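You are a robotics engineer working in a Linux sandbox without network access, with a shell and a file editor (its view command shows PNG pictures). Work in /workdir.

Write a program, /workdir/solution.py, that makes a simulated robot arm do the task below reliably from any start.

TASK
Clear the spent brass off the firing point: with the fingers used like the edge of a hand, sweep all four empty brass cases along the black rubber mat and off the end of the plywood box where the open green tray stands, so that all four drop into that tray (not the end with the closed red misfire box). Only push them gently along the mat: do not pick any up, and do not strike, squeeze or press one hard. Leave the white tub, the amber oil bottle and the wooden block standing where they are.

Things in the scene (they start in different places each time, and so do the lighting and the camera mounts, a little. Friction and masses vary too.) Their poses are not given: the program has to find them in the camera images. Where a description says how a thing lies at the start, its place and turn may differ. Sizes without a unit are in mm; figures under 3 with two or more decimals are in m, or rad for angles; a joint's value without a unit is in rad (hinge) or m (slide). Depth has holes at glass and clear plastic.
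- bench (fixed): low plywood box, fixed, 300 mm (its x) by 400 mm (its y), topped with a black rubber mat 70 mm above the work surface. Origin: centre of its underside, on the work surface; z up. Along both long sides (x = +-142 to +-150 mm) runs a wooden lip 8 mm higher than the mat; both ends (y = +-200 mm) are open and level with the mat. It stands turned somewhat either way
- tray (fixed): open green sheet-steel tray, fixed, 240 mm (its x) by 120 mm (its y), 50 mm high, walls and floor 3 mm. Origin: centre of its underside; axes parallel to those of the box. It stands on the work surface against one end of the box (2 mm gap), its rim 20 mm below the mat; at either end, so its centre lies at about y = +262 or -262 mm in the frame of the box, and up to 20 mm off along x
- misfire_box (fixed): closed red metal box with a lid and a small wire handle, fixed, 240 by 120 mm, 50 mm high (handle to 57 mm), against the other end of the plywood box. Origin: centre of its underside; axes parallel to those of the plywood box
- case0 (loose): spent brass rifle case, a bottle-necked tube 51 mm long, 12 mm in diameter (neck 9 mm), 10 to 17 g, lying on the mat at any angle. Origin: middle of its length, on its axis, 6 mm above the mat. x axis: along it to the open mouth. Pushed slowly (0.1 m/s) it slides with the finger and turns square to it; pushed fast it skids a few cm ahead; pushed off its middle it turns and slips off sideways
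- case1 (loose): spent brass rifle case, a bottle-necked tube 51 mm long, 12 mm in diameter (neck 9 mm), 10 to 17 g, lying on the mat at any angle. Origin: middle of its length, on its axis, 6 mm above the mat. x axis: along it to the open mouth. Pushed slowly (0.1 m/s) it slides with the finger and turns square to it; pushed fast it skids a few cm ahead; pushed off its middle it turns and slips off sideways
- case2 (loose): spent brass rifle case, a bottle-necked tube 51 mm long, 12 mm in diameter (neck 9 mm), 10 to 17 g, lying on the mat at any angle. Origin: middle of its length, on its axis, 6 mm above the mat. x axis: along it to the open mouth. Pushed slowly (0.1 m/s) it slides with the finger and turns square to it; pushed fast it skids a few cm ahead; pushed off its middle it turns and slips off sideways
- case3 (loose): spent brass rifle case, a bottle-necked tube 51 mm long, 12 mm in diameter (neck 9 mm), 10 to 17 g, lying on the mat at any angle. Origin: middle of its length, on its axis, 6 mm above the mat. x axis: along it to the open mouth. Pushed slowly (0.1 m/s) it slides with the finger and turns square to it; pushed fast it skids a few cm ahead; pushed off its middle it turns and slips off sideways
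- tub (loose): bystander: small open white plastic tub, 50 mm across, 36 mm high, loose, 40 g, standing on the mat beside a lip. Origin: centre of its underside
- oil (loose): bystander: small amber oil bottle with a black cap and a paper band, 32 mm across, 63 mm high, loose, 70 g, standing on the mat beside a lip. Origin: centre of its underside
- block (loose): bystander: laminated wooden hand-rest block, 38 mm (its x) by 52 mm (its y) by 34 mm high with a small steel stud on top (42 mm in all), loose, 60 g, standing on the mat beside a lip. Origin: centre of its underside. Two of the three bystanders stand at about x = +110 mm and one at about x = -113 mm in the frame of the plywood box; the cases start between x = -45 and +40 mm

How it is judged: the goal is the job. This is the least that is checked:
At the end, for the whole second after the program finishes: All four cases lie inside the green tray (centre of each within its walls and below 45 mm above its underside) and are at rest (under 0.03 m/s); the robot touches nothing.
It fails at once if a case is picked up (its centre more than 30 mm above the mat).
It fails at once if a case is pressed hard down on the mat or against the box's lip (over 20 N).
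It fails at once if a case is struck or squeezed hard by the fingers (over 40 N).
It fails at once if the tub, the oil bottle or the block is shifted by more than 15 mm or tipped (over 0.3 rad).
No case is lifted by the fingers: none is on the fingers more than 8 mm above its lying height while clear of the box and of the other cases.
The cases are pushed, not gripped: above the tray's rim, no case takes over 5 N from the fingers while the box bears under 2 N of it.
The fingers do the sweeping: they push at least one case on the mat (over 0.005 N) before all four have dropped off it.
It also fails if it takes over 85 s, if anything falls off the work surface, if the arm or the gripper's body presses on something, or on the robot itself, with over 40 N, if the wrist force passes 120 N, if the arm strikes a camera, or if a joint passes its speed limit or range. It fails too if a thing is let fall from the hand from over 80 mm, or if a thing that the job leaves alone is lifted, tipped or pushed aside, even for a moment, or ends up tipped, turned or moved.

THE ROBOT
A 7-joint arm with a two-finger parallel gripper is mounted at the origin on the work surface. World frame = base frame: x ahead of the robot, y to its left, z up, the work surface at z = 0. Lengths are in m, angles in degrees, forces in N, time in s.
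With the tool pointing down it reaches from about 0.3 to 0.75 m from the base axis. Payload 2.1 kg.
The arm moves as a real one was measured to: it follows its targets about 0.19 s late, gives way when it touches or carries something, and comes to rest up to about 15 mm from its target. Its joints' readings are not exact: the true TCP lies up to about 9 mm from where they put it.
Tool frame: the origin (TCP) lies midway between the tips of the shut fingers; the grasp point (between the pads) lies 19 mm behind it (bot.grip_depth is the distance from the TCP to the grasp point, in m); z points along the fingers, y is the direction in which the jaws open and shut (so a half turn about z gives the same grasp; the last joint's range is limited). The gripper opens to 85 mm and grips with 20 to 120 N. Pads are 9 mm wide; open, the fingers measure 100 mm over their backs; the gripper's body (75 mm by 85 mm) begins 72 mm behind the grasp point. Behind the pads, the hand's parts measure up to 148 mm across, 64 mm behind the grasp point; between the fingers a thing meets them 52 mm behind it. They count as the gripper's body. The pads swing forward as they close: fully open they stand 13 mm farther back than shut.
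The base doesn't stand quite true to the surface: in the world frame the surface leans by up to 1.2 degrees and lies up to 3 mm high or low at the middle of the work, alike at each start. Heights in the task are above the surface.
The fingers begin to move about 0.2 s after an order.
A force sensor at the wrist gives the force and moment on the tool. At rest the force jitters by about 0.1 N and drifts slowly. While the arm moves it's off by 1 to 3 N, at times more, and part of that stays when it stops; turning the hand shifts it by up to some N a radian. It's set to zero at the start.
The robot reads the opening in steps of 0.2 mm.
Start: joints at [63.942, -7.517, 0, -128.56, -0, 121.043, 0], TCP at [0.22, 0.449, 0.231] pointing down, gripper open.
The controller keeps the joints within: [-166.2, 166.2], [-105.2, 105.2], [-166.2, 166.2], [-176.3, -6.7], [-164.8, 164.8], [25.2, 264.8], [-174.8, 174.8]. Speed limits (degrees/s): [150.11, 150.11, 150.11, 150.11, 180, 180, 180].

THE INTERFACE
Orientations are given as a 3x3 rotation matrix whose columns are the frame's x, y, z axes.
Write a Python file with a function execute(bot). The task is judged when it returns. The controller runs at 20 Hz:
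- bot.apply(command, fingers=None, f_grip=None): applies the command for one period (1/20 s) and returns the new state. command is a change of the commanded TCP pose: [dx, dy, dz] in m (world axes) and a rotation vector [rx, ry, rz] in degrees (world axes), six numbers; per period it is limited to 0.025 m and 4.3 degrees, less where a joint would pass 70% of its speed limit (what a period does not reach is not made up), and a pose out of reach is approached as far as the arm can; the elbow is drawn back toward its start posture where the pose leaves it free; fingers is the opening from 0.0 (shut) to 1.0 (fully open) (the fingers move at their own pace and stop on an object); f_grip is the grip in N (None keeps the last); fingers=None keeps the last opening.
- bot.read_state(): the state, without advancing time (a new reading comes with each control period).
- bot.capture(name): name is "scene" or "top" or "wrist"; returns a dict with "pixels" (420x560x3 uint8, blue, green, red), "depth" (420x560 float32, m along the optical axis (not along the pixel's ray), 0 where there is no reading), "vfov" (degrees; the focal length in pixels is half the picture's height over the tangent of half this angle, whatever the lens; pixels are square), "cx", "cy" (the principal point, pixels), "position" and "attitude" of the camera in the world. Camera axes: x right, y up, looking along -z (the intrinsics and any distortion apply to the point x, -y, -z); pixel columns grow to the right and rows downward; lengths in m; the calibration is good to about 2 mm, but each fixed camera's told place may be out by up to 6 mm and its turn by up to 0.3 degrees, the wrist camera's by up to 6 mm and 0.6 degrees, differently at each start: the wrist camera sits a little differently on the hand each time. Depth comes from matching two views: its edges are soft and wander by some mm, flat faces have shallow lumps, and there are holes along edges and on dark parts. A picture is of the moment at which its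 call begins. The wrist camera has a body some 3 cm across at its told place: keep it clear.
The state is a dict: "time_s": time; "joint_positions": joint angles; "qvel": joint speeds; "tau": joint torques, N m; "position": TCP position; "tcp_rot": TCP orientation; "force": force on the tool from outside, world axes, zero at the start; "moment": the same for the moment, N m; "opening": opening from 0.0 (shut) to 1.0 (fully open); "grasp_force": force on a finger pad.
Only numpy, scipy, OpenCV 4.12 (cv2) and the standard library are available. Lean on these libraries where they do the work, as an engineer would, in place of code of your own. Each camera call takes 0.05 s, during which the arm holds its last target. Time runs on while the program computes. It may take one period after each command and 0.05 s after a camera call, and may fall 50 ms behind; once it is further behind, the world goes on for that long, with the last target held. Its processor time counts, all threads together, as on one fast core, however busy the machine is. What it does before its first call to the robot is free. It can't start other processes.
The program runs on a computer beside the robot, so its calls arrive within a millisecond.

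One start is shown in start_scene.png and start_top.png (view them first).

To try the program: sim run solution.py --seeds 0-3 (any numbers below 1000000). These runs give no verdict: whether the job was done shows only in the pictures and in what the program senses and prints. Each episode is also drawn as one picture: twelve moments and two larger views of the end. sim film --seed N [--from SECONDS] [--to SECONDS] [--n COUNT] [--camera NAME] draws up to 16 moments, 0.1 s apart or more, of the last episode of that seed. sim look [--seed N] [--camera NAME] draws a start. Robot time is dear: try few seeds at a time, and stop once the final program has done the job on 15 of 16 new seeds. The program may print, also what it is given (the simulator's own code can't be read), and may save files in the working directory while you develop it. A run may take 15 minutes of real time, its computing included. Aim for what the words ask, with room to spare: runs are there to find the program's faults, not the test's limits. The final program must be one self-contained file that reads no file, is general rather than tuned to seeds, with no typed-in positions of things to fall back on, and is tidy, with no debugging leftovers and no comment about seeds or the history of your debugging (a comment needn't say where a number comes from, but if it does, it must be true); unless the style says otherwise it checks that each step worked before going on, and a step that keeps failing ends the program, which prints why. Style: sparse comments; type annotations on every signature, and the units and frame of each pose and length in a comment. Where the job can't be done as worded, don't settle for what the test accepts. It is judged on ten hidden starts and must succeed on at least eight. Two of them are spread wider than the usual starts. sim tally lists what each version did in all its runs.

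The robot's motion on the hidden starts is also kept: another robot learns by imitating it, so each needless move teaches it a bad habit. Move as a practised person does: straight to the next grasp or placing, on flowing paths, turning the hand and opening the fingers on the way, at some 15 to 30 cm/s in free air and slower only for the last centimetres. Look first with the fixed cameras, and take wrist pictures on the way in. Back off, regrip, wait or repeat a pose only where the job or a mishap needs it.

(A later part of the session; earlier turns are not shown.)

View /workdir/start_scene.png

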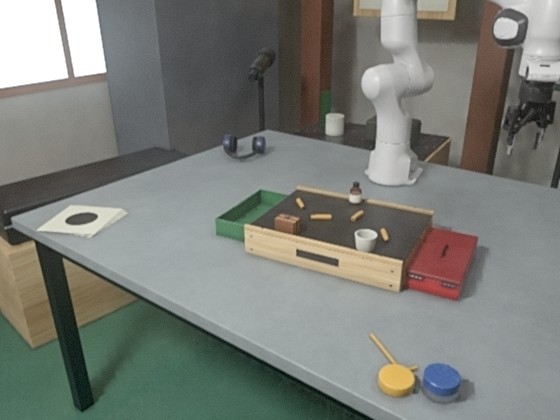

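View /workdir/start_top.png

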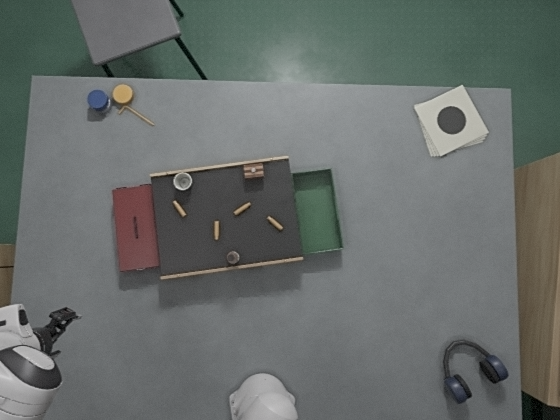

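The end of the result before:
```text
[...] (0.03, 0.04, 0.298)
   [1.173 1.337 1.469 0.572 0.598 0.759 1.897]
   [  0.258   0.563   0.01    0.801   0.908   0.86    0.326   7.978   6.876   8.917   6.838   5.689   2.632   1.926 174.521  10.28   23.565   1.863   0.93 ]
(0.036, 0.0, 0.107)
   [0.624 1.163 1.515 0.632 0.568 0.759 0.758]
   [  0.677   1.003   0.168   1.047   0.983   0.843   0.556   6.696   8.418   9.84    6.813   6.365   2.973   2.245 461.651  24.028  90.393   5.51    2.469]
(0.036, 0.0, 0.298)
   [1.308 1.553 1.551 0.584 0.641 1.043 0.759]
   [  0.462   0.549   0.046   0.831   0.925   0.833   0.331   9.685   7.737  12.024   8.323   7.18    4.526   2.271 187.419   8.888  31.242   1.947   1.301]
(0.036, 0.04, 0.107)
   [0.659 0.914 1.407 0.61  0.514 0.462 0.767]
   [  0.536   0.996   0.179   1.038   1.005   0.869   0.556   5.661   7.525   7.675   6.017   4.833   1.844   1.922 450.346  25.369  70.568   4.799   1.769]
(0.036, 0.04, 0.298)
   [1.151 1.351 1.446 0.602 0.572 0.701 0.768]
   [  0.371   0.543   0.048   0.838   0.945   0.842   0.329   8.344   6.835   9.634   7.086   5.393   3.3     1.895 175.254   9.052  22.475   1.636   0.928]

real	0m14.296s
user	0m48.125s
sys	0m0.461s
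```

```bash
cd /workdir; python3 - <<'E'
s=open('solution.py').read()
s=s.replace('''HAND_DOWN =''','''# The arm: modified DH rows (a in m, d in m, alpha in rad), then its servo as fitted to logged motion.
LINKS = np.array([[0, 0.333, 0], [0, 0, -1], [0, 0.316, 1], [0.0825, 0, 1], [-0.0825, 0.384, -1], [0, 0, 1], [0.088, 0.107, 1]]) * [1, 1, np.pi / 2]
JOINT_STIFFNESS = np.diag([40.0, 30.0, 50.0, 25.0, 35.0, 25.0, 10.0])  # N m/rad
JOINT_DAMPING = np.diag([5.7, 7.5, 7.7, 6.0, 4.8, 1.8, 1.9])  # N m s/rad
JOINT_FRICTION = np.array([0.5, 1.0, 0.2, 1.05, 1.0, 0.87, 0.55])  # N m
FLANGE_STIFFNESS = np.diag([450.0] * 3 + [25.0] * 3)  # N/m, N m/rad
FLANGE_DAMPING = np.diag([70.0] * 3 + [4.8] * 3)  # N s/m, N m s/rad

HAND_DOWN =''')
s=s.replace('''class Arm:''','''def jacobians(joints: Array, tcp: Array) -> tuple[Array, Array]:
    """World Jacobians of the flange and of the TCP (m, world) at the joint angles (rad)."""
    turns = (Rotation.from_euler("XZ", np.c_[LINKS[:, 2], joints])).as_matrix()
    frame, place = np.eye(3), np.zeros(3)
    axes, places = np.empty((7, 3)), np.empty((7, 3))
    for i, (a, d, _) in enumerate(LINKS):
        place = place + a * frame[:, 0]
        frame = frame @ turns[i]
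        place = place + d * frame[:, 2]
        axes[i], places[i] = frame[:, 2], place
    flange, tool = (np.r_[np.cross(axes, point - places).T, axes.T] for point in (place, tcp))
    return flange, tool


class Arm:''')
s=s.replace('''        steer = self.trim +''','''        steer = self.drag(pose) + self.trim +''')
s=s.replace('''    def step(self, pose''','''    def drag(self, pose: Array) -> Array:
        """Lead (m and rad, world) that the target needs against the joints' friction and uneven damping."""
        then = self.history[-1 - min(self.BACK, len(self.history) - 1)]
        rate = (pose - then[1:]) / (self.time + PERIOD - then[0])
        twist = np.r_[self.mat.axes @ rate[:3], self.mat.axes[:, 2] * rate[3]]
        joints = np.radians(self.state["joint_positions"])
        flange, tool = jacobians(joints, self.state["position"])
        inverse = np.linalg.pinv(tool)
        speeds = inverse @ twist - 0.72 * joints[2] * (np.eye(7) - inverse @ tool)[:, 2]
        self.slip += np.clip(speeds * PERIOD / self.SLIP, -self.RATE, self.RATE)
        self.slip = np.clip(self.slip, -1, 1)
        stiffness = JOINT_STIFFNESS + flange.T @ FLANGE_STIFFNESS @ flange
        damping = JOINT_DAMPING + flange.T @ FLANGE_DAMPING @ flange
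        return tool @ np.linalg.solve(stiffness, self.FF * JOINT_FRICTION * self.slip + self.FD * damping @ speeds) - self.FD * self.LG * twist

    def step(self, pose''')
s=s.replace('''    MAX_TRIM''','''    BACK,SLIP,RATE,FF,FD,LG=1,0.001,0.7,1,1,0.14
    MAX_TRIM''',1)
s=s.replace('''        self.trim = np.zeros(6)''','''        self.slip = np.zeros(7)  # -1 to 1: the way each joint last moved
        self.trim = np.zeros(6)''')
open('solution.py','w').write(s)
m=open('mock.py').read()
m=m.replace("import solution as S","import solution as S, plant2 as p2")
m=m.replace("force=np.zeros(3))","force=np.zeros(3),joint_positions=np.degrees(s.q))")
m=m.replace("        for i in range(10): s.q,s.v=adv(s.q,s.v,old if i<5 else s.qc,*s.par)","""        X,dl=s.par;X=X[None];K,D,M=p2.mats(X,s.q,p2.jac(s.q,.107),p2.mass(s.q))
        for i in range(5): q,v=p2.adv(s.q[None],s.v[None],old if i<dl else s.qc,K,D,M,X[:,:7],0);s.q,s.v=q[0],v[0]""").replace(".033",".036")
i=m.index("P1=");j=m.index("def trial")
m=m[:i]+"""P1=(np.array([0.536,0.996,0.179,1.038,1.005,0.869,0.556,5.661,7.525,7.675,6.017,4.833,1.844,1.922,450.346,25.369,70.568,4.799,1.769]),4)
P2=(np.array([0.677*.6,1.003*1.3,0.4,1.047*.7,0.983,0.843*.7,0.556,6.696,8.418,9.84,6.813,6.365,2.973,2.245,461.651,24.028,90.393,5.51,2.469]),1)
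"""+m[j:]
m=m.replace("k=abs(z-S.spot_of(s[0]))>.008;k[:8]=False","k=((z-S.spot_of(s[0]))*np.exp(-1j*s[0,3])).imag>.006;k[:8]=False;k=np.maximum.accumulate(k)")
m=m.replace("S.Arm.DAMPING=g","S.Arm.DAMPING,S.Arm.FF,S.Arm.FD,S.Arm.BACK,S.Arm.SLIP,S.Arm.RATE=g")
i=m.index("[(0,0,0)");m=m[:i]+"eval(__import__('sys').argv[1])): print(*r)\n"
open('mock.py','w').write(m)
E
OMP_NUM_THREADS=1 python3 mock.py "[g+f for f in [(0,0,1,.001,.7),(1,0,1,.001,.7),(1,1,1,.001,.7),(1,1,2,.002,.5)] for g in [(0,0,0),(.5,1.5,0),(1,2,.05),(1.5,3,.08),(2,4,.12)]]"
```

```text
(0, 0, 0, 0, 0, 1, 0.001, 0.7) [array([-2.2,  4.7,  1.5,  7.5,  0.6]), array([-3.7,  3.9,  2.2,  6.1,  0.6])]
(0.5, 1.5, 0, 0, 0, 1, 0.001, 0.7) [array([-5.8,  1.6,  1.5,  6.7,  0.7]), array([-6.3,  1.7,  1.9,  6. ,  0.7])]
(1, 2, 0.05, 0, 0, 1, 0.001, 0.7) [array([-4.9,  1.2,  1.1,  5.2,  1.2]), array([-5. ,  1.2,  1.4,  4.6,  1.1])]
(1.5, 3, 0.08, 0, 0, 1, 0.001, 0.7) [array([-4.6,  1.1,  0.9,  4. ,  1.7]), array([-4.6,  1. ,  1.2,  3.6,  1.5])]
(2, 4, 0.12, 0, 0, 1, 0.001, 0.7) [array([-3.7,  1.4,  0.7,  3.7,  3.1]), array([-4.1,  0.9,  1. ,  3. ,  1.9])]
(0, 0, 0, 1, 0, 1, 0.001, 0.7) [array([-2.4,  0.7,  0.6,  2.4,  0.8]), array([-3.4,  2.2,  1.5,  2.7,  0.8])]
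(0.5, 1.5, 0, 1, 0, 1, 0.001, 0.7) [array([-3.6,  1.1,  0.9,  2.9,  0.9]), array([-4.2,  1.5,  1.2,  3.1,  0.9])]
(1, 2, 0.05, 1, 0, 1, 0.001, 0.7) [array([-3.4,  0.8,  0.7,  2.4,  1.2]), array([-3.6,  1.1,  1. ,  2.4,  1.2])]
(1.5, 3, 0.08, 1, 0, 1, 0.001, 0.7) [array([-3.3,  0.9,  0.6,  2.2,  1.7]), array([-3.3,  1. ,  0.8,  1.9,  1.6])]
(2, 4, 0.12, 1, 0, 1, 0.001, 0.7) [array([-3.2,  1.1,  0.6,  2.3,  3. ]), array([-3. ,  0.9,  0.7,  1.6,  2. ])]
(0, 0, 0, 1, 1, 1, 0.001, 0.7) [array([-2.5,  0.8,  0.6,  1.4,  0.9]), array([-3.1,  1.8,  1.2,  1.3,  0.8])]
(0.5, 1.5, 0, 1, 1, 1, 0.001, 0.7) [array([-3. ,  1.3,  0.7,  1.5,  0.9]), array([-3.4,  1.4,  1. ,  1.5,  0.9])]
(1, 2, 0.05, 1, 1, 1, 0.001, 0.7) [array([-2.8,  1. ,  0.6,  1.3,  1.2]), array([-3.1,  1.1,  0.8,  1.1,  1.2])]
(1.5, 3, 0.08, 1, 1, 1, 0.001, 0.7) [array([-2.7,  1.1,  0.6,  1.4,  1.7]), array([-2.9,  1. ,  0.7,  1.2,  1.5])]
(2, 4, 0.12, 1, 1, 1, 0.001, 0.7) [array([-2.8,  1.4,  0.5,  1.8,  3. ]), array([-2.6,  0.8,  0.6,  1. ,  2. ])]
(0, 0, 0, 1, 1, 2, 0.002, 0.5) [array([-3.3,  1.1,  0.8,  1.8,  0.8]), array([-3.8,  1.9,  1.4,  1.4,  0.8])]
(0.5, 1.5, 0, 1, 1, 2, 0.002, 0.5) [array([-3.8,  1.7,  0.9,  1.8,  0.9]), array([-4. ,  1.8,  1.1,  1.7,  0.9])]
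(1, 2, 0.05, 1, 1, 2, 0.002, 0.5) [array([-3.3,  1.3,  0.7,  1.5,  1.2]), array([-3.4,  1.2,  0.8,  1.2,  1.2])]
(1.5, 3, 0.08, 1, 1, 2, 0.002, 0.5) [array([-3.1,  1.4,  0.7,  1.6,  1.7]), array([-3.1,  1.1,  0.7,  1.1,  1.5])]
(2, 4, 0.12, 1, 1, 2, 0.002, 0.5) [array([-3.1,  1.7,  0.6,  2.1,  3.1]), array([-2.9,  1. ,  0.6,  1.1,  2. ])]
```

```bash
cd /workdir; python3 - <<'E'
s=open('solution.py').read()
s=s.replace("self.time - (LAG_PERIODS - 1) * PERIOD","self.time - self.DL")
s=s.replace("    BACK,SLIP","    DL=.15\n    BACK,SLIP")
open('solution.py','w').write(s)
m=open('mock.py').read()
m=m.replace("S.Arm.BACK,S.Arm.SLIP,S.Arm.RATE=g","S.Arm.DL,S.LAND_SPEED=g")
open('mock.py','w').write(m)
E
OMP_NUM_THREADS=1 python3 mock.py "[g+(1,0,dl,ls) for ls in (.07,.05) for dl in (.11,.13,.15,.18) for g in [(1,1,.05),(1,2,.05)]]"
```

```text
(1, 1, 0.05, 1, 0, 0.11, 0.07) [array([-4.2,  0.6,  0.8,  4.1,  1.2]), array([-4.2,  1.1,  1.1,  4. ,  1.2])]
(1, 2, 0.05, 1, 0, 0.11, 0.07) [array([-4.4,  0.7,  0.9,  3.5,  1.2]), array([-4.5,  1. ,  1.1,  3.3,  1.2])]
(1, 1, 0.05, 1, 0, 0.13, 0.07) [array([-3.7,  0.6,  0.7,  3.3,  1.1]), array([-3.8,  1.1,  1. ,  3.3,  1.1])]
(1, 2, 0.05, 1, 0, 0.13, 0.07) [array([-3.9,  0.7,  0.8,  3. ,  1.1]), array([-4. ,  1. ,  1. ,  2.8,  1.1])]
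(1, 1, 0.05, 1, 0, 0.15, 0.07) [array([-3.2,  0.7,  0.6,  2.7,  1.2]), array([-3.4,  1.2,  0.9,  2.7,  1.2])]
(1, 2, 0.05, 1, 0, 0.15, 0.07) [array([-3.4,  0.8,  0.7,  2.4,  1.2]), array([-3.6,  1.1,  1. ,  2.4,  1.2])]
(1, 1, 0.05, 1, 0, 0.18, 0.07) [array([-2.5,  0.7,  0.5,  1.8,  1.1]), array([-3. ,  1.2,  0.8,  1.6,  1.1])]
(1, 2, 0.05, 1, 0, 0.18, 0.07) [array([-2.6,  0.9,  0.6,  1.9,  1.1]), array([-3. ,  1.3,  0.8,  1.7,  1.1])]
(1, 1, 0.05, 1, 0, 0.11, 0.05) [array([-3.7,  0.6,  0.7,  3.8,  1.1]), array([-3.9,  1.1,  1. ,  3.7,  1.1])]
(1, 2, 0.05, 1, 0, 0.11, 0.05) [array([-3.6,  0.7,  0.7,  3. ,  1.1]), array([-3.9,  1. ,  1. ,  2.8,  1.1])]
(1, 1, 0.05, 1, 0, 0.13, 0.05) [array([-3.3,  0.6,  0.6,  3.1,  1.1]), array([-3.6,  1.2,  0.9,  3.1,  1.1])]
(1, 2, 0.05, 1, 0, 0.13, 0.05) [array([-3.3,  0.7,  0.7,  2.6,  1.1]), array([-3.6,  1. ,  1. ,  2.5,  1.1])]
(1, 1, 0.05, 1, 0, 0.15, 0.05) [array([-2.9,  0.7,  0.6,  2.5,  1.1]), array([-3.3,  1.2,  0.9,  2.5,  1.1])]
(1, 2, 0.05, 1, 0, 0.15, 0.05) [array([-3. ,  0.8,  0.6,  2.2,  1.2]), array([-3.3,  1.1,  0.9,  2.2,  1.1])]
(1, 1, 0.05, 1, 0, 0.18, 0.05) [array([-2.3,  0.7,  0.5,  1.7,  1.1]), array([-2.8,  1.3,  0.8,  1.6,  1.1])]
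(1, 2, 0.05, 1, 0, 0.18, 0.05) [array([-2.3,  0.9,  0.5,  1.9,  1.1]), array([-2.8,  1.2,  0.8,  1.7,  1.1])]
```

```bash
cd /workdir; python3 - <<'E'
s=open('solution.py').read()
def rep(a,b):
    global s
    assert s.count(a)==1,a
    s=s.replace(a,b)
rep("    DL=.15\n    BACK,SLIP,RATE,FF,FD,LG=1,0.001,0.7,1,1,0.14\n","")
rep("self.time - self.DL","self.time - LAG")
rep("LAG_PERIODS = 4\n","LAG = 0.19  # s\n")
rep("maxlen=4 * LAG_PERIODS","maxlen=8")
rep("self.arm.hold(LAG_PERIODS)","self.arm.hold(4)")
rep("1.0, 5.0, 0.06","1.0, 1.5, 0.05")
rep("JOINT_DAMPING = np.diag([5.7, 7.5, 7.7, 6.0, 4.8, 1.8, 1.9])  # N m s/rad\n","")
rep("FLANGE_DAMPING = np.diag([70.0] * 3 + [4.8] * 3)  # N s/m, N m s/rad\n","ELBOW_RETURN = 0.72  # 1/s\n")
i=s.index("    def drag(");j=s.index("    def step(")
s=s[:i]+'''    def friction_lead(self, pose: Array) -> Array:
        """How far (m and rad, world) the target must lead the hand to overcome the joints' friction."""
        change = pose - self.pose
        twist = np.r_[self.mat.axes @ change[:3], self.mat.axes[:, 2] * change[3]]
        joints = np.radians(self.state["joint_positions"])
        flange, tool = jacobians(joints, self.state["position"])
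        inverse = np.linalg.pinv(tool)
        turns = inverse @ twist - ELBOW_RETURN * PERIOD * joints[2] * (np.eye(7) - inverse @ tool)[:, 2]
        self.slip = np.clip(self.slip + np.clip(turns / 0.001, -0.7, 0.7), -1, 1)
        stiffness = JOINT_STIFFNESS + flange.T @ FLANGE_STIFFNESS @ flange
        return tool @ np.linalg.solve(stiffness, JOINT_FRICTION * self.slip)

'''+s[j:]
rep("self.drag(pose)","self.friction_lead(pose)")
rep("point_grid(shot, 1)","point_grid(shot, 2)")
rep("points[::6, ::6]","points[::3, ::3]")
rep("CASE_AREA = 5.6e-4","CASE_AREA = 6.0e-4")
rep('''    standing = cv2.morphologyEx(tall | glass,''','''    grey = np.median(view.hsv[..., 2])
    white = cv2.inRange(view.hsv, (0, 0, min(grey + 70, 220)), (180, 30, 255))
    white[cv2.dilate(view.brass(), size) > 0] = 0
    standing = cv2.morphologyEx(tall | glass | white,''')
open('solution.py','w').write(s)
E
OMP_NUM_THREADS=1 python3 off.py | head -8
cat > hook.py <<'E'

import pickle as _pk
_exec=execute
def execute(bot):
    LOG=[];EV=[];SH=[];W=[]
    st=Arm.step
    def step(a,p):
        st(a,p);s=a.state;LOG.append(np.r_[s['time_s'],p,a.tip,s['force'],W[0].level,W[0].touch if W[0].touch is not None else np.nan,a.mat.local(a.sent[0]),s['joint_positions']])
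    Arm.step=step
    class B:
        def __getattr__(s,n): return getattr(bot,n)
        def capture(s,n):
            t=bot.read_state();x=bot.capture(n);SH.append((n,t['time_s'],x,t));return x
    rn=Sweeper.run
    def run(w):
        W.append(w);EV.append(('layout',0,[c.spot for c in w.layout.cases],w.layout.bystanders.copy()));rn(w)
    Sweeper.run=run
    ch=Sweeper.check_hold
    def chk(w,c):
        tip,h=spot_of(w.arm.tip),w.arm.due()[3];ch(w,c);EV.append(('hold',w.arm.time,(c.spot-tip)*np.exp(-1j*h),c.angle-h))
    Sweeper.check_hold=chk
    pu=Sweeper.push
    def push(w,c,s):
        e=['push',w.arm.time,s,c.spot,c.angle,w.layout.bystanders.copy(),w.layout.edge];EV.append(e)
        try: pu(w,c,s)
        finally: e.append(w.arm.time)
    Sweeper.push=push
    try: _exec(B())
    finally:
        key="%.5f"%SH[0][2]['position'][0];print('key',key)
        _pk.dump(dict(log=np.array(LOG),ev=EV,sh=SH,mat=(W[0].mat.origin,W[0].mat.axes) if W else None),open(f'data/r_{key}.pkl','wb'))
E
cat > rep.py <<'E'
import pickle,sys,numpy as np,glob,os
from solution import *
np.set_printoptions(precision=1,suppress=True,linewidth=200)
for f in sorted(glob.glob('data/r_*.pkl'),key=os.path.getmtime)[-int(sys.argv[1]):]:
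    d=pickle.load(open(f,'rb'));L=d['log'];print(f,'box',d['mat'][0]*1e3,'touch %.1f'%(L[-1,12]*1e3),'byst',len(d['ev'][0][3]),'q7 %.0f %.0f'%(L[:,22].min(),L[:,22].max()),'q4 %.0f'%L[:,19].max(),'t0 %.2f'%L[0,0])
    for e in d['ev']:
        if e[0]!='push': continue
        s=e[2];T=L[(L[:,0]>e[1])&(L[:,0]<=e[7])];z=spot_of(T[:,5:8]);k=((z-spot_of(s[0]))*np.exp(-1j*s[0,3])).imag>.008;k[:8]=False;k=np.maximum.accumulate(k)
        if not k.any(): print('  no push');continue
        h=(T[k,7]-T[k,11]-T[k,12])*1e3;sp=np.interp(np.arange(0,len(s)-1,.1),np.arange(len(s)),spot_of(s))
        H=[x for x in d['ev'] if x[0]=='hold' and e[1]<x[1]<=e[7]]
        print('  t%.1f head %4.0f skew %2.0f h %.1f..%.1f first %.1f lat %.1f dFz %.1f clr %.0f'%(e[1],np.degrees(s[0,3]),np.degrees(abs((e[4]-s[0,3]+np.pi/2)%np.pi-np.pi/2)),h.min(),h.max(),h[0],abs(z[k,None]-sp).min(1).max()*1e3,(T[:,10]-T[0,10]).max(),clearance(z,T[:,4],e[5]).min()*1e3),' '.join('(%.0f,%.0f,%.0f)'%(x[2].real*1e3,x[2].imag*1e3,np.degrees((x[3]+np.pi/2)%np.pi-np.pi/2)) for x in H))
E
cat solution.py hook.py > dev.py; sim run dev.py --seeds 0-1; python3 rep.py 2
```

```text
[-0.114+0.102j  0.119-0.021j -0.109-0.118j] [np.True_, np.True_, np.True_, np.True_] -0.011 t 0.014 0.011 2ms h0 4ms h-40 4ms h90 4ms h0 
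[-0.118+0.1j    0.115+0.002j -0.116-0.107j] [np.True_, np.True_, np.True_, np.True_] -0.001 t 0.010 0.011 3ms h30 3ms h-30 4ms h40 4ms h0 
[-0.112+0.102j  0.111+0.005j -0.109-0.071j] [np.True_, np.True_, np.True_, np.True_] -0.012 t 0.009 0.010 3ms h0 3ms h-50 4ms h60 5ms h40 
[ 0.11 +0.077j -0.116-0.026j  0.103-0.078j] [np.True_, np.True_, np.True_, np.True_] -0.019 t 0.009 0.009 3ms h70 3ms h-20 4ms h50 3ms h-20 
[-0.11 +0.125j  0.112-0.027j -0.112-0.111j] [np.True_, np.True_, np.True_, np.True_] 0.007 t 0.010 0.010 2ms h0 4ms h-10 4ms h10 4ms h-10 
[-0.111+0.091j  0.11 -0.033j -0.115-0.103j] [np.True_, np.True_, np.True_, np.True_] -0.003 t 0.008 0.010 3ms h-30 5ms h30 5ms h-30 4ms h0 
[-0.114+0.113j  0.112-0.02j  -0.112-0.076j] [np.True_, np.True_, np.True_, np.True_] -0.01 t 0.009 0.009 3ms h-50 3ms h20 4ms h20 4ms h-30 
[ 0.116+0.097j -0.118+0.035j  0.106-0.093j] [np.True_, np.True_, np.True_, np.True_] 0.012 t 0.009 0.009 2ms h0 3ms h-10 4ms h70 6ms h10 
seed 0: ran (58.56 s, 0.76 s of it while the program computed)
  peaks (forces smoothed over 0.04 s; joint_speed as a share of its limit): {'wrist_N': 8.29, 'joint_speed': 0.48}
  printed:
    7.1 s: brass of about 0.0 cases lies in the tray
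    10.2 s: the case slipped off the fingers
    16.6 s: brass of about 1.1 cases lies in the tray
    19.9 s: the case slipped off the fingers
    28.2 s: brass of about 1.1 cases lies in the tray
    31.7 s: the case slipped off the fingers
    38.7 s: the case slipped off the fingers
    45.0 s: the case slipped off the fingers
    54.9 s: brass of about 2.0 cases lies in the tray
    stopped: no case shows on the mat, but only 2 were seen to land in the tray
    key 0.42407
seed 1: ran (48.58 s, 1.02 s of it while the program computed)
  peaks (forces smoothed over 0.04 s; joint_speed as a share of its limit): {'wrist_N': 8.79, 'joint_speed': 0.48}
  printed:
    6.7 s: brass of about 1.1 cases lies in the tray
    9.6 s: the case slipped off the fingers
    15.9 s: brass of about 2.2 cases lies in the tray
    19.8 s: the case slipped off the fingers
    26.8 s: the case slipped off the fingers
    34.1 s: the case slipped off the fingers
    39.2 s: the case is not where it was expected
    44.6 s: the case is not where it was expected
    stopped: cases remain on the mat after 6 mishaps and 47 s
    key 0.40690
seed 0 drawn, picture: /workdir/pics/film_11_0.png
seed 1 drawn, picture: /workdir/pics/film_11_1.png
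2 run
data/r_0.40690.pkl box [602.2 134.4  72.1] touch -1.7 byst 3 q7 -134 -0 q4 -83 t0 0.93
  t3.4 head   30 skew 20 h 2.2..6.6 first 6.0 lat 2.0 dFz 9.3 clr 105 (1,10,-0)
  t7.4 head  -30 skew 19 h 0.6..3.6 first 0.6 lat 4.4 dFz 0.3 clr 73 (10,11,-14)
  t13.6 head  -20 skew 14 h 1.5..5.1 first 3.9 lat 2.1 dFz 13.5 clr 118 
  t17.4 head   50 skew 17 h 1.3..6.5 first 1.3 lat 2.0 dFz 3.4 clr 63 (-20,10,42)
  t24.4 head   50 skew 16 h 0.7..6.2 first 0.7 lat 1.5 dFz 1.5 clr 75 (-18,11,38)
  t31.5 head   30 skew 27 h 0.8..6.1 first 0.8 lat 2.7 dFz 2.9 clr 49 (-23,9,49)
data/r_0.42407.pkl box [ 598.3 -123.5   77.8] touch -2.5 byst 3 q7 -158 -0 q4 -77 t0 0.44
  t3.5 head  -30 skew 18 h 2.2..6.0 first 2.2 lat 1.9 dFz 9.4 clr 114 (17,7,-31)
  t7.9 head   30 skew 22 h 1.4..5.2 first 1.4 lat 0.9 dFz 0.5 clr 58 (-16,7,40)
  t14.1 head    0 skew 29 h 2.4..5.8 first 3.5 lat 2.7 dFz 1.1 clr 164 
  t17.4 head   20 skew 33 h 0.9..6.2 first 2.6 lat 2.2 dFz 6.9 clr 25 (-14,9,45)
  t24.4 head   60 skew 22 h 0.9..6.5 first 1.7 lat 4.6 dFz 5.8 clr 31 (-5,11,27)
  t29.3 head  -30 skew 26 h 1.5..5.5 first 1.6 lat 1.6 dFz 0.6 clr 54 (17,8,-35)
  t36.2 head  -60 skew 28 h 2.2..4.2 first 2.2 lat 2.7 dFz 7.6 clr 38 (14,8,-15)
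  t42.8 head  -40 skew  2 h 1.0..4.4 first 1.0 lat 2.4 dFz 1.9 clr 48 (6,22,-62)
  t49.9 head    0 skew  9 h 0.6..5.9 first 2.1 lat 2.5 dFz 3.5 clr 69 (0,8,3) (1,8,3) (2,8,2) (5,7,3)
```

```bash
cd /workdir; cat > sh.py <<'E'
import pickle,sys,numpy as np,cv2
d=pickle.load(open(f'data/r_{sys.argv[1]}.pkl','rb'));a,b=float(sys.argv[2]),float(sys.argv[3])
ims=[]
for n,t,x,s in d['sh']:
    if a<=t<=b:
        im=cv2.resize(x['pixels'],None,fx=.7,fy=.7,interpolation=cv2.INTER_AREA);cv2.putText(im,'%.2f'%t,(5,20),0,.6,(0,255,255),2);ims.append(im)
ims=ims[:20];ims+=[ims[0]*0]*(-len(ims)%4)
cv2.imwrite(sys.argv[4] if len(sys.argv)>4 else 'pics/a.png',np.vstack([np.hstack(ims[i:i+4]) for i in range(0,len(ims),4)]))
E
python3 sh.py 0.42407 1 28; python3 sh.py 0.40690 1 28 pics/b.png; sim film --seed 0 --from 7.9 --to 10.3 --n 16 --camera wrist
```

View /workdir/pics/a.png

View /workdir/pics/b.png

```text
picture: /workdir/pics/part_0_0.png
```

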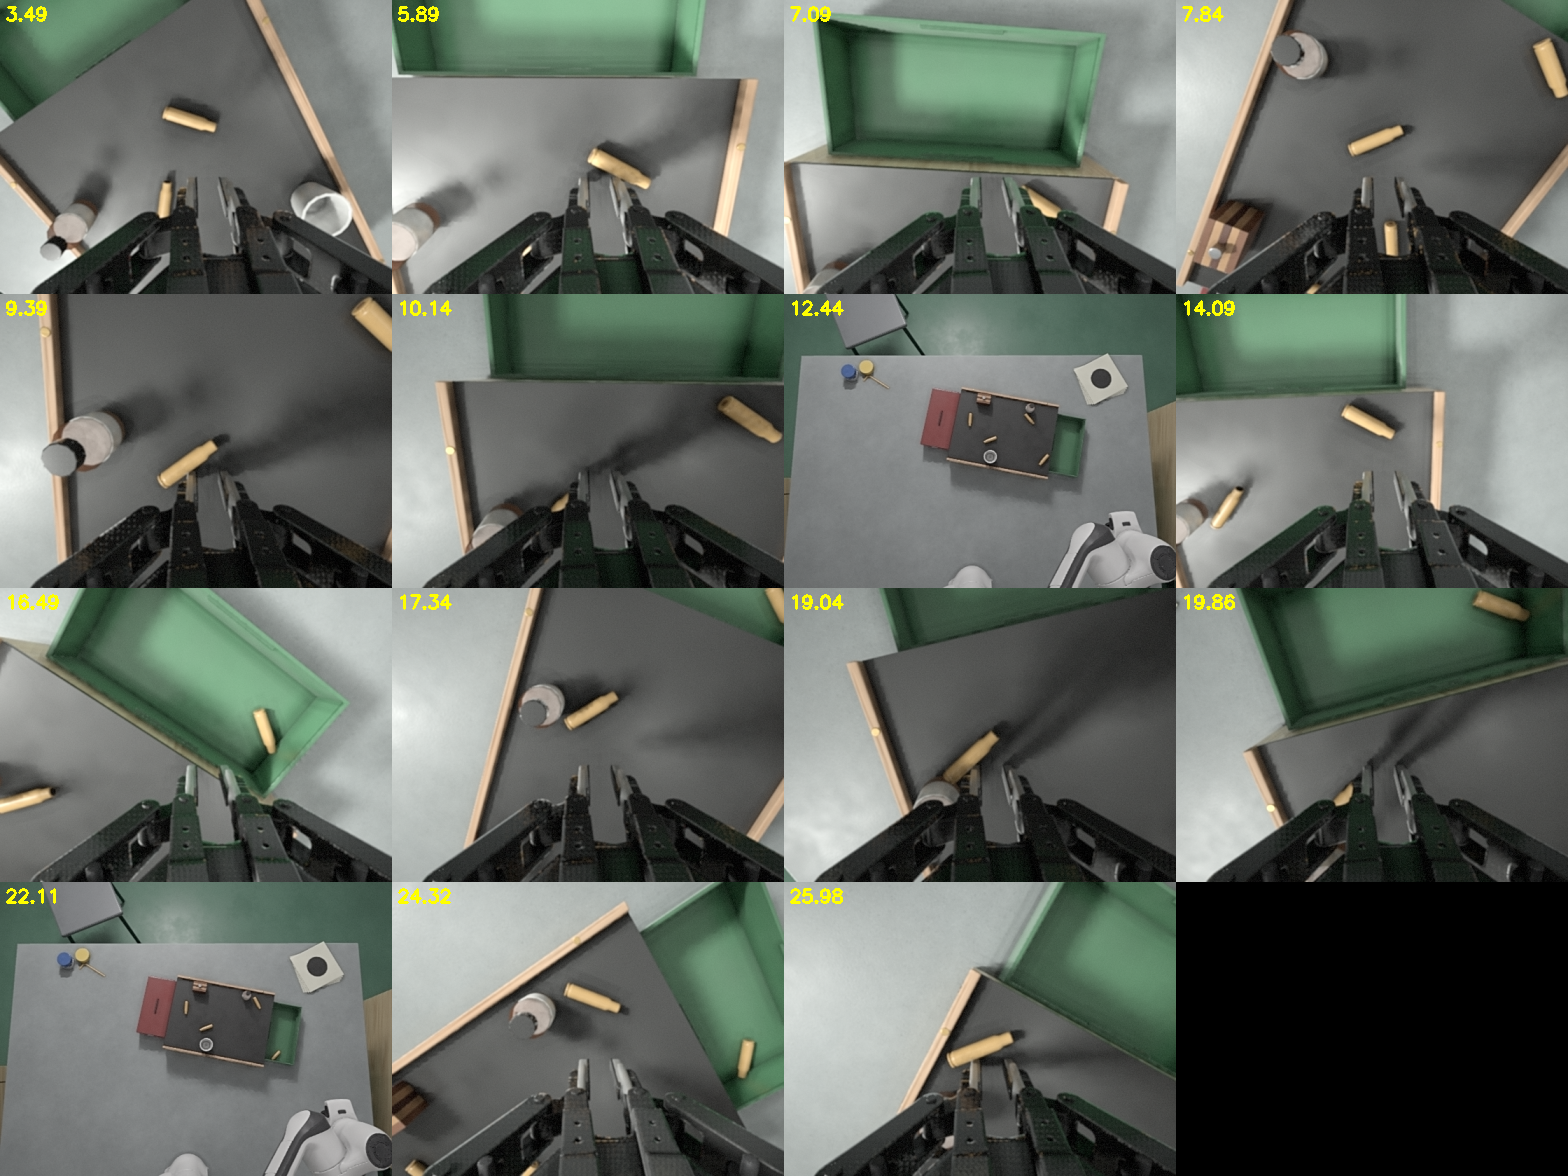

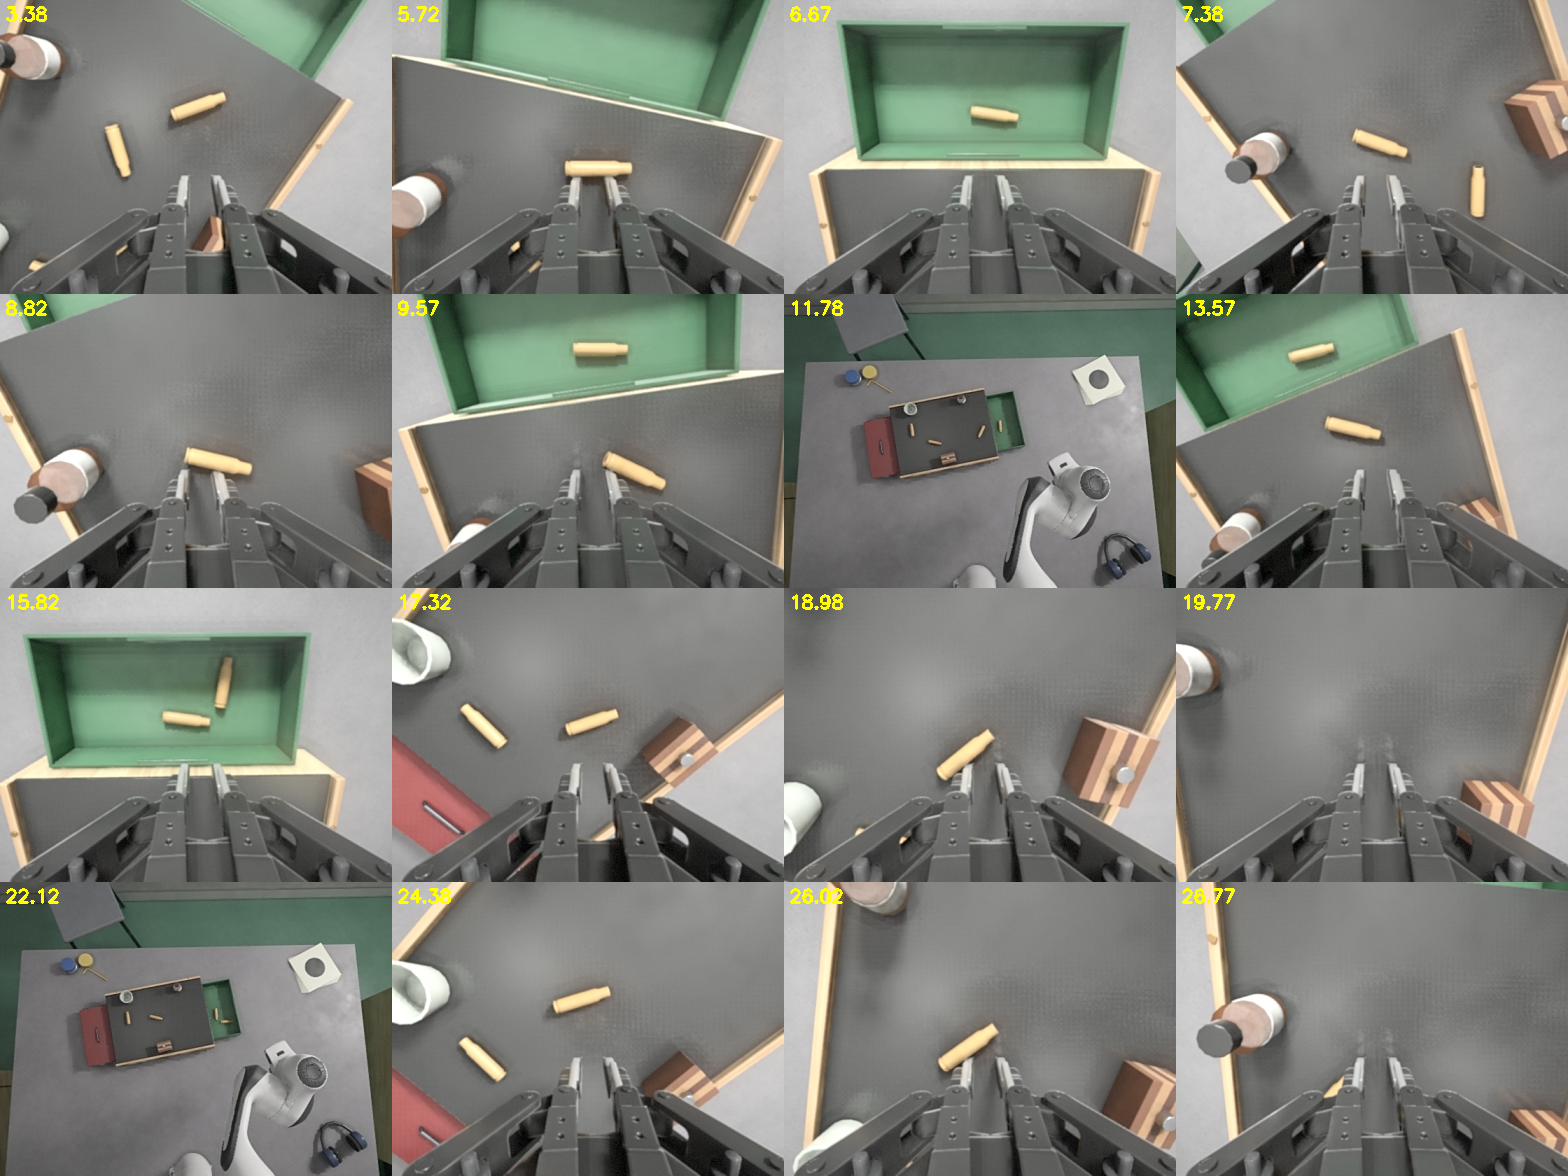

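```bash
cd /workdir; sim film --seed 0 --from 4.7 --to 6.3 --n 16 --camera wrist; python3 - <<'E'
import pickle,numpy as np
np.set_printoptions(precision=1,suppress=True,linewidth=200)
L=pickle.load(open('data/r_0.42407.pkl','rb'))['log']
for r in L[(L[:,0]>3.4)&(L[:,0]<10.2)][::2]: print('%.2f'%r[0],r[1:4]*1e3,'%.0f'%np.degrees(r[4]),r[5:8]*1e3,r[8:11],r[11:13]*1e3,r[13:16]*1e3)
E
ls pics
```

View /workdir/pics/part_0_0.png

```text
picture: /workdir/pics/part_1_0.png
3.44 [23.5 84.7 35.6] -30 [36.7 73.2 63. ] [ 2.  -1.5  1.2] [ 0. nan] [11.8 84.1 29.3]
3.59 [23.2 85.8 28.3] -30 [25.2 84.6 37.1] [ 2.  -0.9 -0.7] [-1. nan] [20.5 84.8 26.9]
3.69 [22.9 89.3 22.3] -30 [24.8 87.5 23.9] [ 1.7 -1.3 -1.5] [-1. nan] [18.2 85.6 24.8]
3.79 [22.7 90.9 15.5] -30 [24.  87.7 19.3] [ 1.9 -0.8 -0.8] [-1. nan] [17.7 87.  22.6]
3.89 [22.7 91.3  9.6] -30 [21.8 88.  18.8] [ 2.1 -0.4 -0.4] [-1. nan] [21.  93.4 10.6]
3.99 [22.7 91.3  7.4] -30 [21.6 89.4 17.3] [2.  0.2 0.7] [-1. nan] [22.8 96.5  3.4]
4.09 [22.7 91.3  5.2] -30 [22.9 92.3 12.8] [ 1.8 -1.2  0.5] [-1. nan] [21.2 93.6 -1.6]
4.19 [22.7 91.3  3. ] -30 [23.7 93.5  6.2] [ 2.  -1.8 -0.1] [-1. nan] [19.9 90.7  1.9]
4.29 [22.7 91.3  0.8] -30 [23.5 91.   1. ] [ 1.6 -0.4 -0.8] [-1. nan] [20.2 93.3  4.1]
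4.39 [22.7 91.3 -1.4] -30 [23.  88.9 -0.5] [1.8 0.1 0. ] [-1. nan] [20.7 97.   1.6]
4.49 [22.7 91.3 -3.6] -30 [22.4 90.5 -0.9] [ 1.9  0.  -0.5] [-1. nan] [21.4 95.5 -2.7]
4.59 [22.7 91.3 -5.8] -30 [22.5 92.8 -1.6] [ 2.1 -0.8 -0.4] [-1. nan] [21.4 92.2 -6.3]
4.69 [22.7 91.3 -8. ] -30 [22.7 92.9 -2.9] [ 1.4 -1.3  0.2] [-1. nan] [21.  91.5 -9.6]
4.79 [22.9 91.6 -1.9] -30 [22.6 92.7 -3.5] [-1.5 -0.2  8.7] [-1.  -2.5] [25.  89.7  0.3]
4.89 [25.2 95.6 -0.5] -30 [22.6 92.5 -3.3] [ 2.1 -1.1  0.5] [-1.  -2.5] [29.4 94.6  4.9]
4.99 [ 28.  100.3  -0.5] -30 [22.5 92.1 -3. ] [ 2.5 -0.3 -0. ] [-1.  -2.5] [ 30.6 101.3   4.5]
5.09 [ 30.7 105.1  -0.5] -30 [23.7 94.7 -2.5] [ 1.9  0.  -0.9] [-1.  -2.5] [ 34.8 108.    7.3]
5.19 [ 33.5 109.9  -0.5] -30 [ 26.4 100.9  -1.3] [ 1.7 -1.4 -0.4] [-1.  -2.5] [ 38.3 111.8   5.7]
5.29 [ 35.7 114.3  -0.5] -25 [ 30.1 107.7  -0.1] [ 2.1 -1.4 -0.2] [-1.  -2.5] [ 39.6 113.3   4.1]
5.39 [ 36.9 118.1  -0.5] -18 [ 33.6 112.5  -0. ] [ 0.9 -0.2 -0.5] [-1.  -2.5] [ 39.8 116.2   3.9]
5.49 [ 37.5 121.7  -0.5] -11 [ 35.8 114.8  -0.7] [ 0.8 -0.6  0.6] [-1.  -2.5] [ 39.5 122.4   5. ]
5.59 [ 37.7 125.4  -0.5] -4 [ 36.8 117.1  -1.2] [-0.1  0.8  0.6] [-1.  -2.5] [ 36.6 129.1   6.7]
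5.69 [ 37.5 129.3  -0.5] 3 [ 37.6 121.1  -1.1] [0.2 0.6 1.3] [-1.  -2.5] [ 35. 133.   6.]
5.79 [ 37.  134.7  -0.5] 6 [ 37.5 126.1  -0.5] [-0.9 -1.1  0.9] [-1.  -2.5] [ 35.1 137.    3.5]
5.89 [ 36.1 144.   -0.5] 5 [ 37.5 130.7   0.3] [-2.2 -0.8  0.9] [-1.  -2.5] [ 34.  142.    2.4]
6.04 [ 34.9 158.9  -0.7] 4 [ 37.4 137.8   1.8] [-2.1  0.4  0.6] [-1.6 -2.5] [ 30.4 158.4   0.2]
6.14 [ 34.2 168.9  -0.9] 4 [ 36.  146.2   1.8] [-3.1  1.   0.5] [-1.6 -2.5] [ 30.4 172.2  -0.5]
6.24 [ 33.6 178.9  -0.9] 3 [ 35.1 158.4   0.8] [-3.2  0.1  0.5] [-1.6 -2.5] [ 30.  179.9  -0.1]
6.34 [ 33.  188.9  -1. ] 3 [ 35.  171.1  -0.3] [-3.  -0.6  0.4] [-1.6 -2.5] [ 28.6 186.3   0.9]
6.44 [ 32.5 198.9  -1. ] 3 [ 34.4 181.4  -0.8] [-2.9 -0.1 -0.6] [-1.6 -2.5] [ 27.6 195.5   1.4]
6.54 [ 32.1 208.9  -1. ] 2 [ 33.2 189.5  -0.3] [-2.9 -0.4  0.1] [-1.6 -2.5] [ 28.  207.7   0.8]
6.64 [ 31.8 218.6  -1. ] 2 [ 32.4 197.9   0.2] [-1.6  0.2  0.4] [-1.6 -2.5] [ 28.2 219.9  -0.1]
6.74 [ 31.6 222.1   2.5] 2 [ 32.4 208.5   0.4] [-2.   0.1  0.5] [-1.6 -2.5] [ 29.4 224.    4.9]
6.84 [ 30.4 217.3  12.3] 4 [ 32.8 219.1   0.5] [-1.9 -1.2  0.2] [-1.6 -2.5] [ 31.  218.7  18.4]
6.94 [ 27.5 204.9  22.5] 6 [ 32.9 223.5   3.5] [-3.  -1.1 -0. ] [-1.6 -2.5] [ 31.  203.8  26.5]
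7.04 [ 22.7 185.   31.4] 9 [ 30.1 218.1   9.5] [-2.6 -2.1  0.2] [-1.6 -2.5] [ 30.5 179.8  41.3]
7.19 [ 13.4 145.8  40.9] 15 [ 23.  190.8  25.1] [-2.9  0.5  1.6] [-1.6 -2.5] [ 24.1 148.7  52.4]
7.29 [  7.  118.7  44.2] 18 [ 17.6 168.6  37.4] [-4.4 -1.   0.1] [-1.6 -2.5] [ 17.4 120.4  49.2]
7.39 [ 0.5 91.5 45.5] 22 [ 11.7 142.4  45.8] [-4.7 -0.1  3.8] [-1.6 -2.5] [10.2 90.6 45.4]
7.49 [-5.6 65.8 44.6] 26 [  5.9 111.5  47.5] [-4.2  0.3  1.8] [-1.6 -2.5] [-5.4 72.2 41.9]
7.59 [-10.3  45.9  41.6] 29 [ 1.9 82.1 45.6] [-4.6  0.5 -0.3] [-1.6 -2.5] [-20.7  58.4  40.7]
7.69 [-13.5  32.4  36.9] 30 [-3.4 60.4 43.3] [-6.1  0.8  0.6] [-1.6 -2.5] [-27.1  41.   38. ]
7.79 [-15.   26.2  31. ] 30 [-10.7  44.8  41.3] [-4.7  0.1  0.7] [-1.6 -2.5] [-22.7  29.1  29.9]
7.94 [-14.5  25.7  25. ] 30 [-14.9  28.2  33.6] [-5.5  0.3  0.8] [-1.7 -2.5] [-15.4  27.6  21.4]
8.04 [-12.8  25.5  18.2] 30 [-14.8  23.3  27. ] [-5.4 -0.1 -0.2] [-1.7 -2.5] [-16.3  31.9  16.4]
8.14 [-12.   25.5  11.3] 30 [-14.8  23.5  21.1] [-5.8 -1.   0.2] [-1.7 -2.5] [-14.4  33.2  12.8]
8.24 [-11.8  25.4   4.3] 30 [-13.8  26.7  15.8] [-5.4 -1.2  0.4] [-1.7 -2.5] [-12.6  28.9   4.6]
8.34 [-12.5  26.7  -0.6] 30 [-12.3  28.   11. ] [-5.8 -1.8  1.3] [-1.7 -2.5] [-17.1  27.8  -2.1]
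8.44 [-15.1  31.3  -1.2] 30 [-11.8  27.6   5.1] [-6.2 -1.3  0.1] [-1.7 -2.5] [-20.5  31.4  -1.3]
8.54 [-17.9  36.   -1.2] 30 [-11.2  28.4  -0.2] [-5.5 -0.4 -0.5] [-1.7 -2.5] [-22.8  35.1  -0.4]
8.64 [-20.6  40.8  -1.2] 30 [-13.7  31.6  -2.7] [-5.7 -1.8 -0.6] [-1.7 -2.5] [-26.6  41.7   2.8]
8.74 [-23.4  45.6  -1.2] 30 [-18.2  37.2  -2.1] [-4.6 -1.1  0.3] [-1.7 -2.5] [-27.4  45.8   2.8]
8.84 [-26.   50.2  -1.2] 29 [-21.6  43.3  -0. ] [-5.7 -1.1 -0.1] [-1.7 -2.5] [-28.7  47.5   0.1]
8.94 [-27.5  54.3  -1.2] 21 [-23.5  47.6   1.1] [-5.9 -1.5  0.3] [-1.7 -2.5] [-31.6  50.1  -1.7]
9.04 [-28.4  57.9  -1.2] 14 [-25.5  50.6   0.2] [-5.4 -1.1  1.2] [-1.7 -2.5] [-33.3  56.   -1.1]
9.14 [-28.9  61.7  -1.2] 7 [-27.2  54.8  -1.5] [-3.9 -0.4  0.8] [-1.7 -2.5] [-33.7  59.8   0.9]
9.24 [-29.6  68.6  -1.2] 6 [-28.7  59.2  -2.3] [-3.5  0.1 -0.7] [-1.7 -2.5] [-33.5  66.2   2.1]
9.34 [-30.6  78.5  -1.2] 5 [-29.8  63.5  -1.8] [-2.4  0.6 -0.1] [-1.7 -2.5] [-33.7  76.6   1.6]
9.49 [-31.8  93.4  -1.1] 4 [-30.5  73.9  -0. ] [-3.3  0.2  0.7] [-1.6 -2.5] [-35.3  93.8  -1.2]
9.59 [-32.5 103.4  -1.1] 4 [-30.7  82.5   0.2] [-1.4  0.4  0.9] [-1.6 -2.5] [-37.  105.5  -1.1]
9.69 [-33.1 113.4  -1.1] 3 [-31.5  93.8  -0.4] [-1.8  0.3  0.1] [-1.6 -2.5] [-37.7 115.   -0.4]
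9.79 [-33.6 123.3  -1.1] 3 [-32.5 106.6  -1.1] [-2.8  0.3  0.2] [-1.6 -2.5] [-37.8 121.2   0.4]
9.89 [-34.1 133.3  -1.1] 3 [-33.1 117.4  -1.5] [-3.2 -0.2 -0.4] [-1.6 -2.5] [-38.3 129.4   0.9]
9.99 [-34.5 143.3  -1. ] 2 [-33.5 125.5  -1.2] [-2.9  1.3 -0.6] [-1.6 -2.5] [-38.9 141.3   0.7]
10.09 [-34.9 153.3  -1. ] 2 [-34.2 133.4  -0.5] [-1.6  0.5  0.2] [-1.6 -2.5] [-39.1 154.   -0.1]
a.png
b.png
c.png
film_11_0.png
film_11_1.png
film_9_0.png
part_0_0.png
part_1_0.png
```

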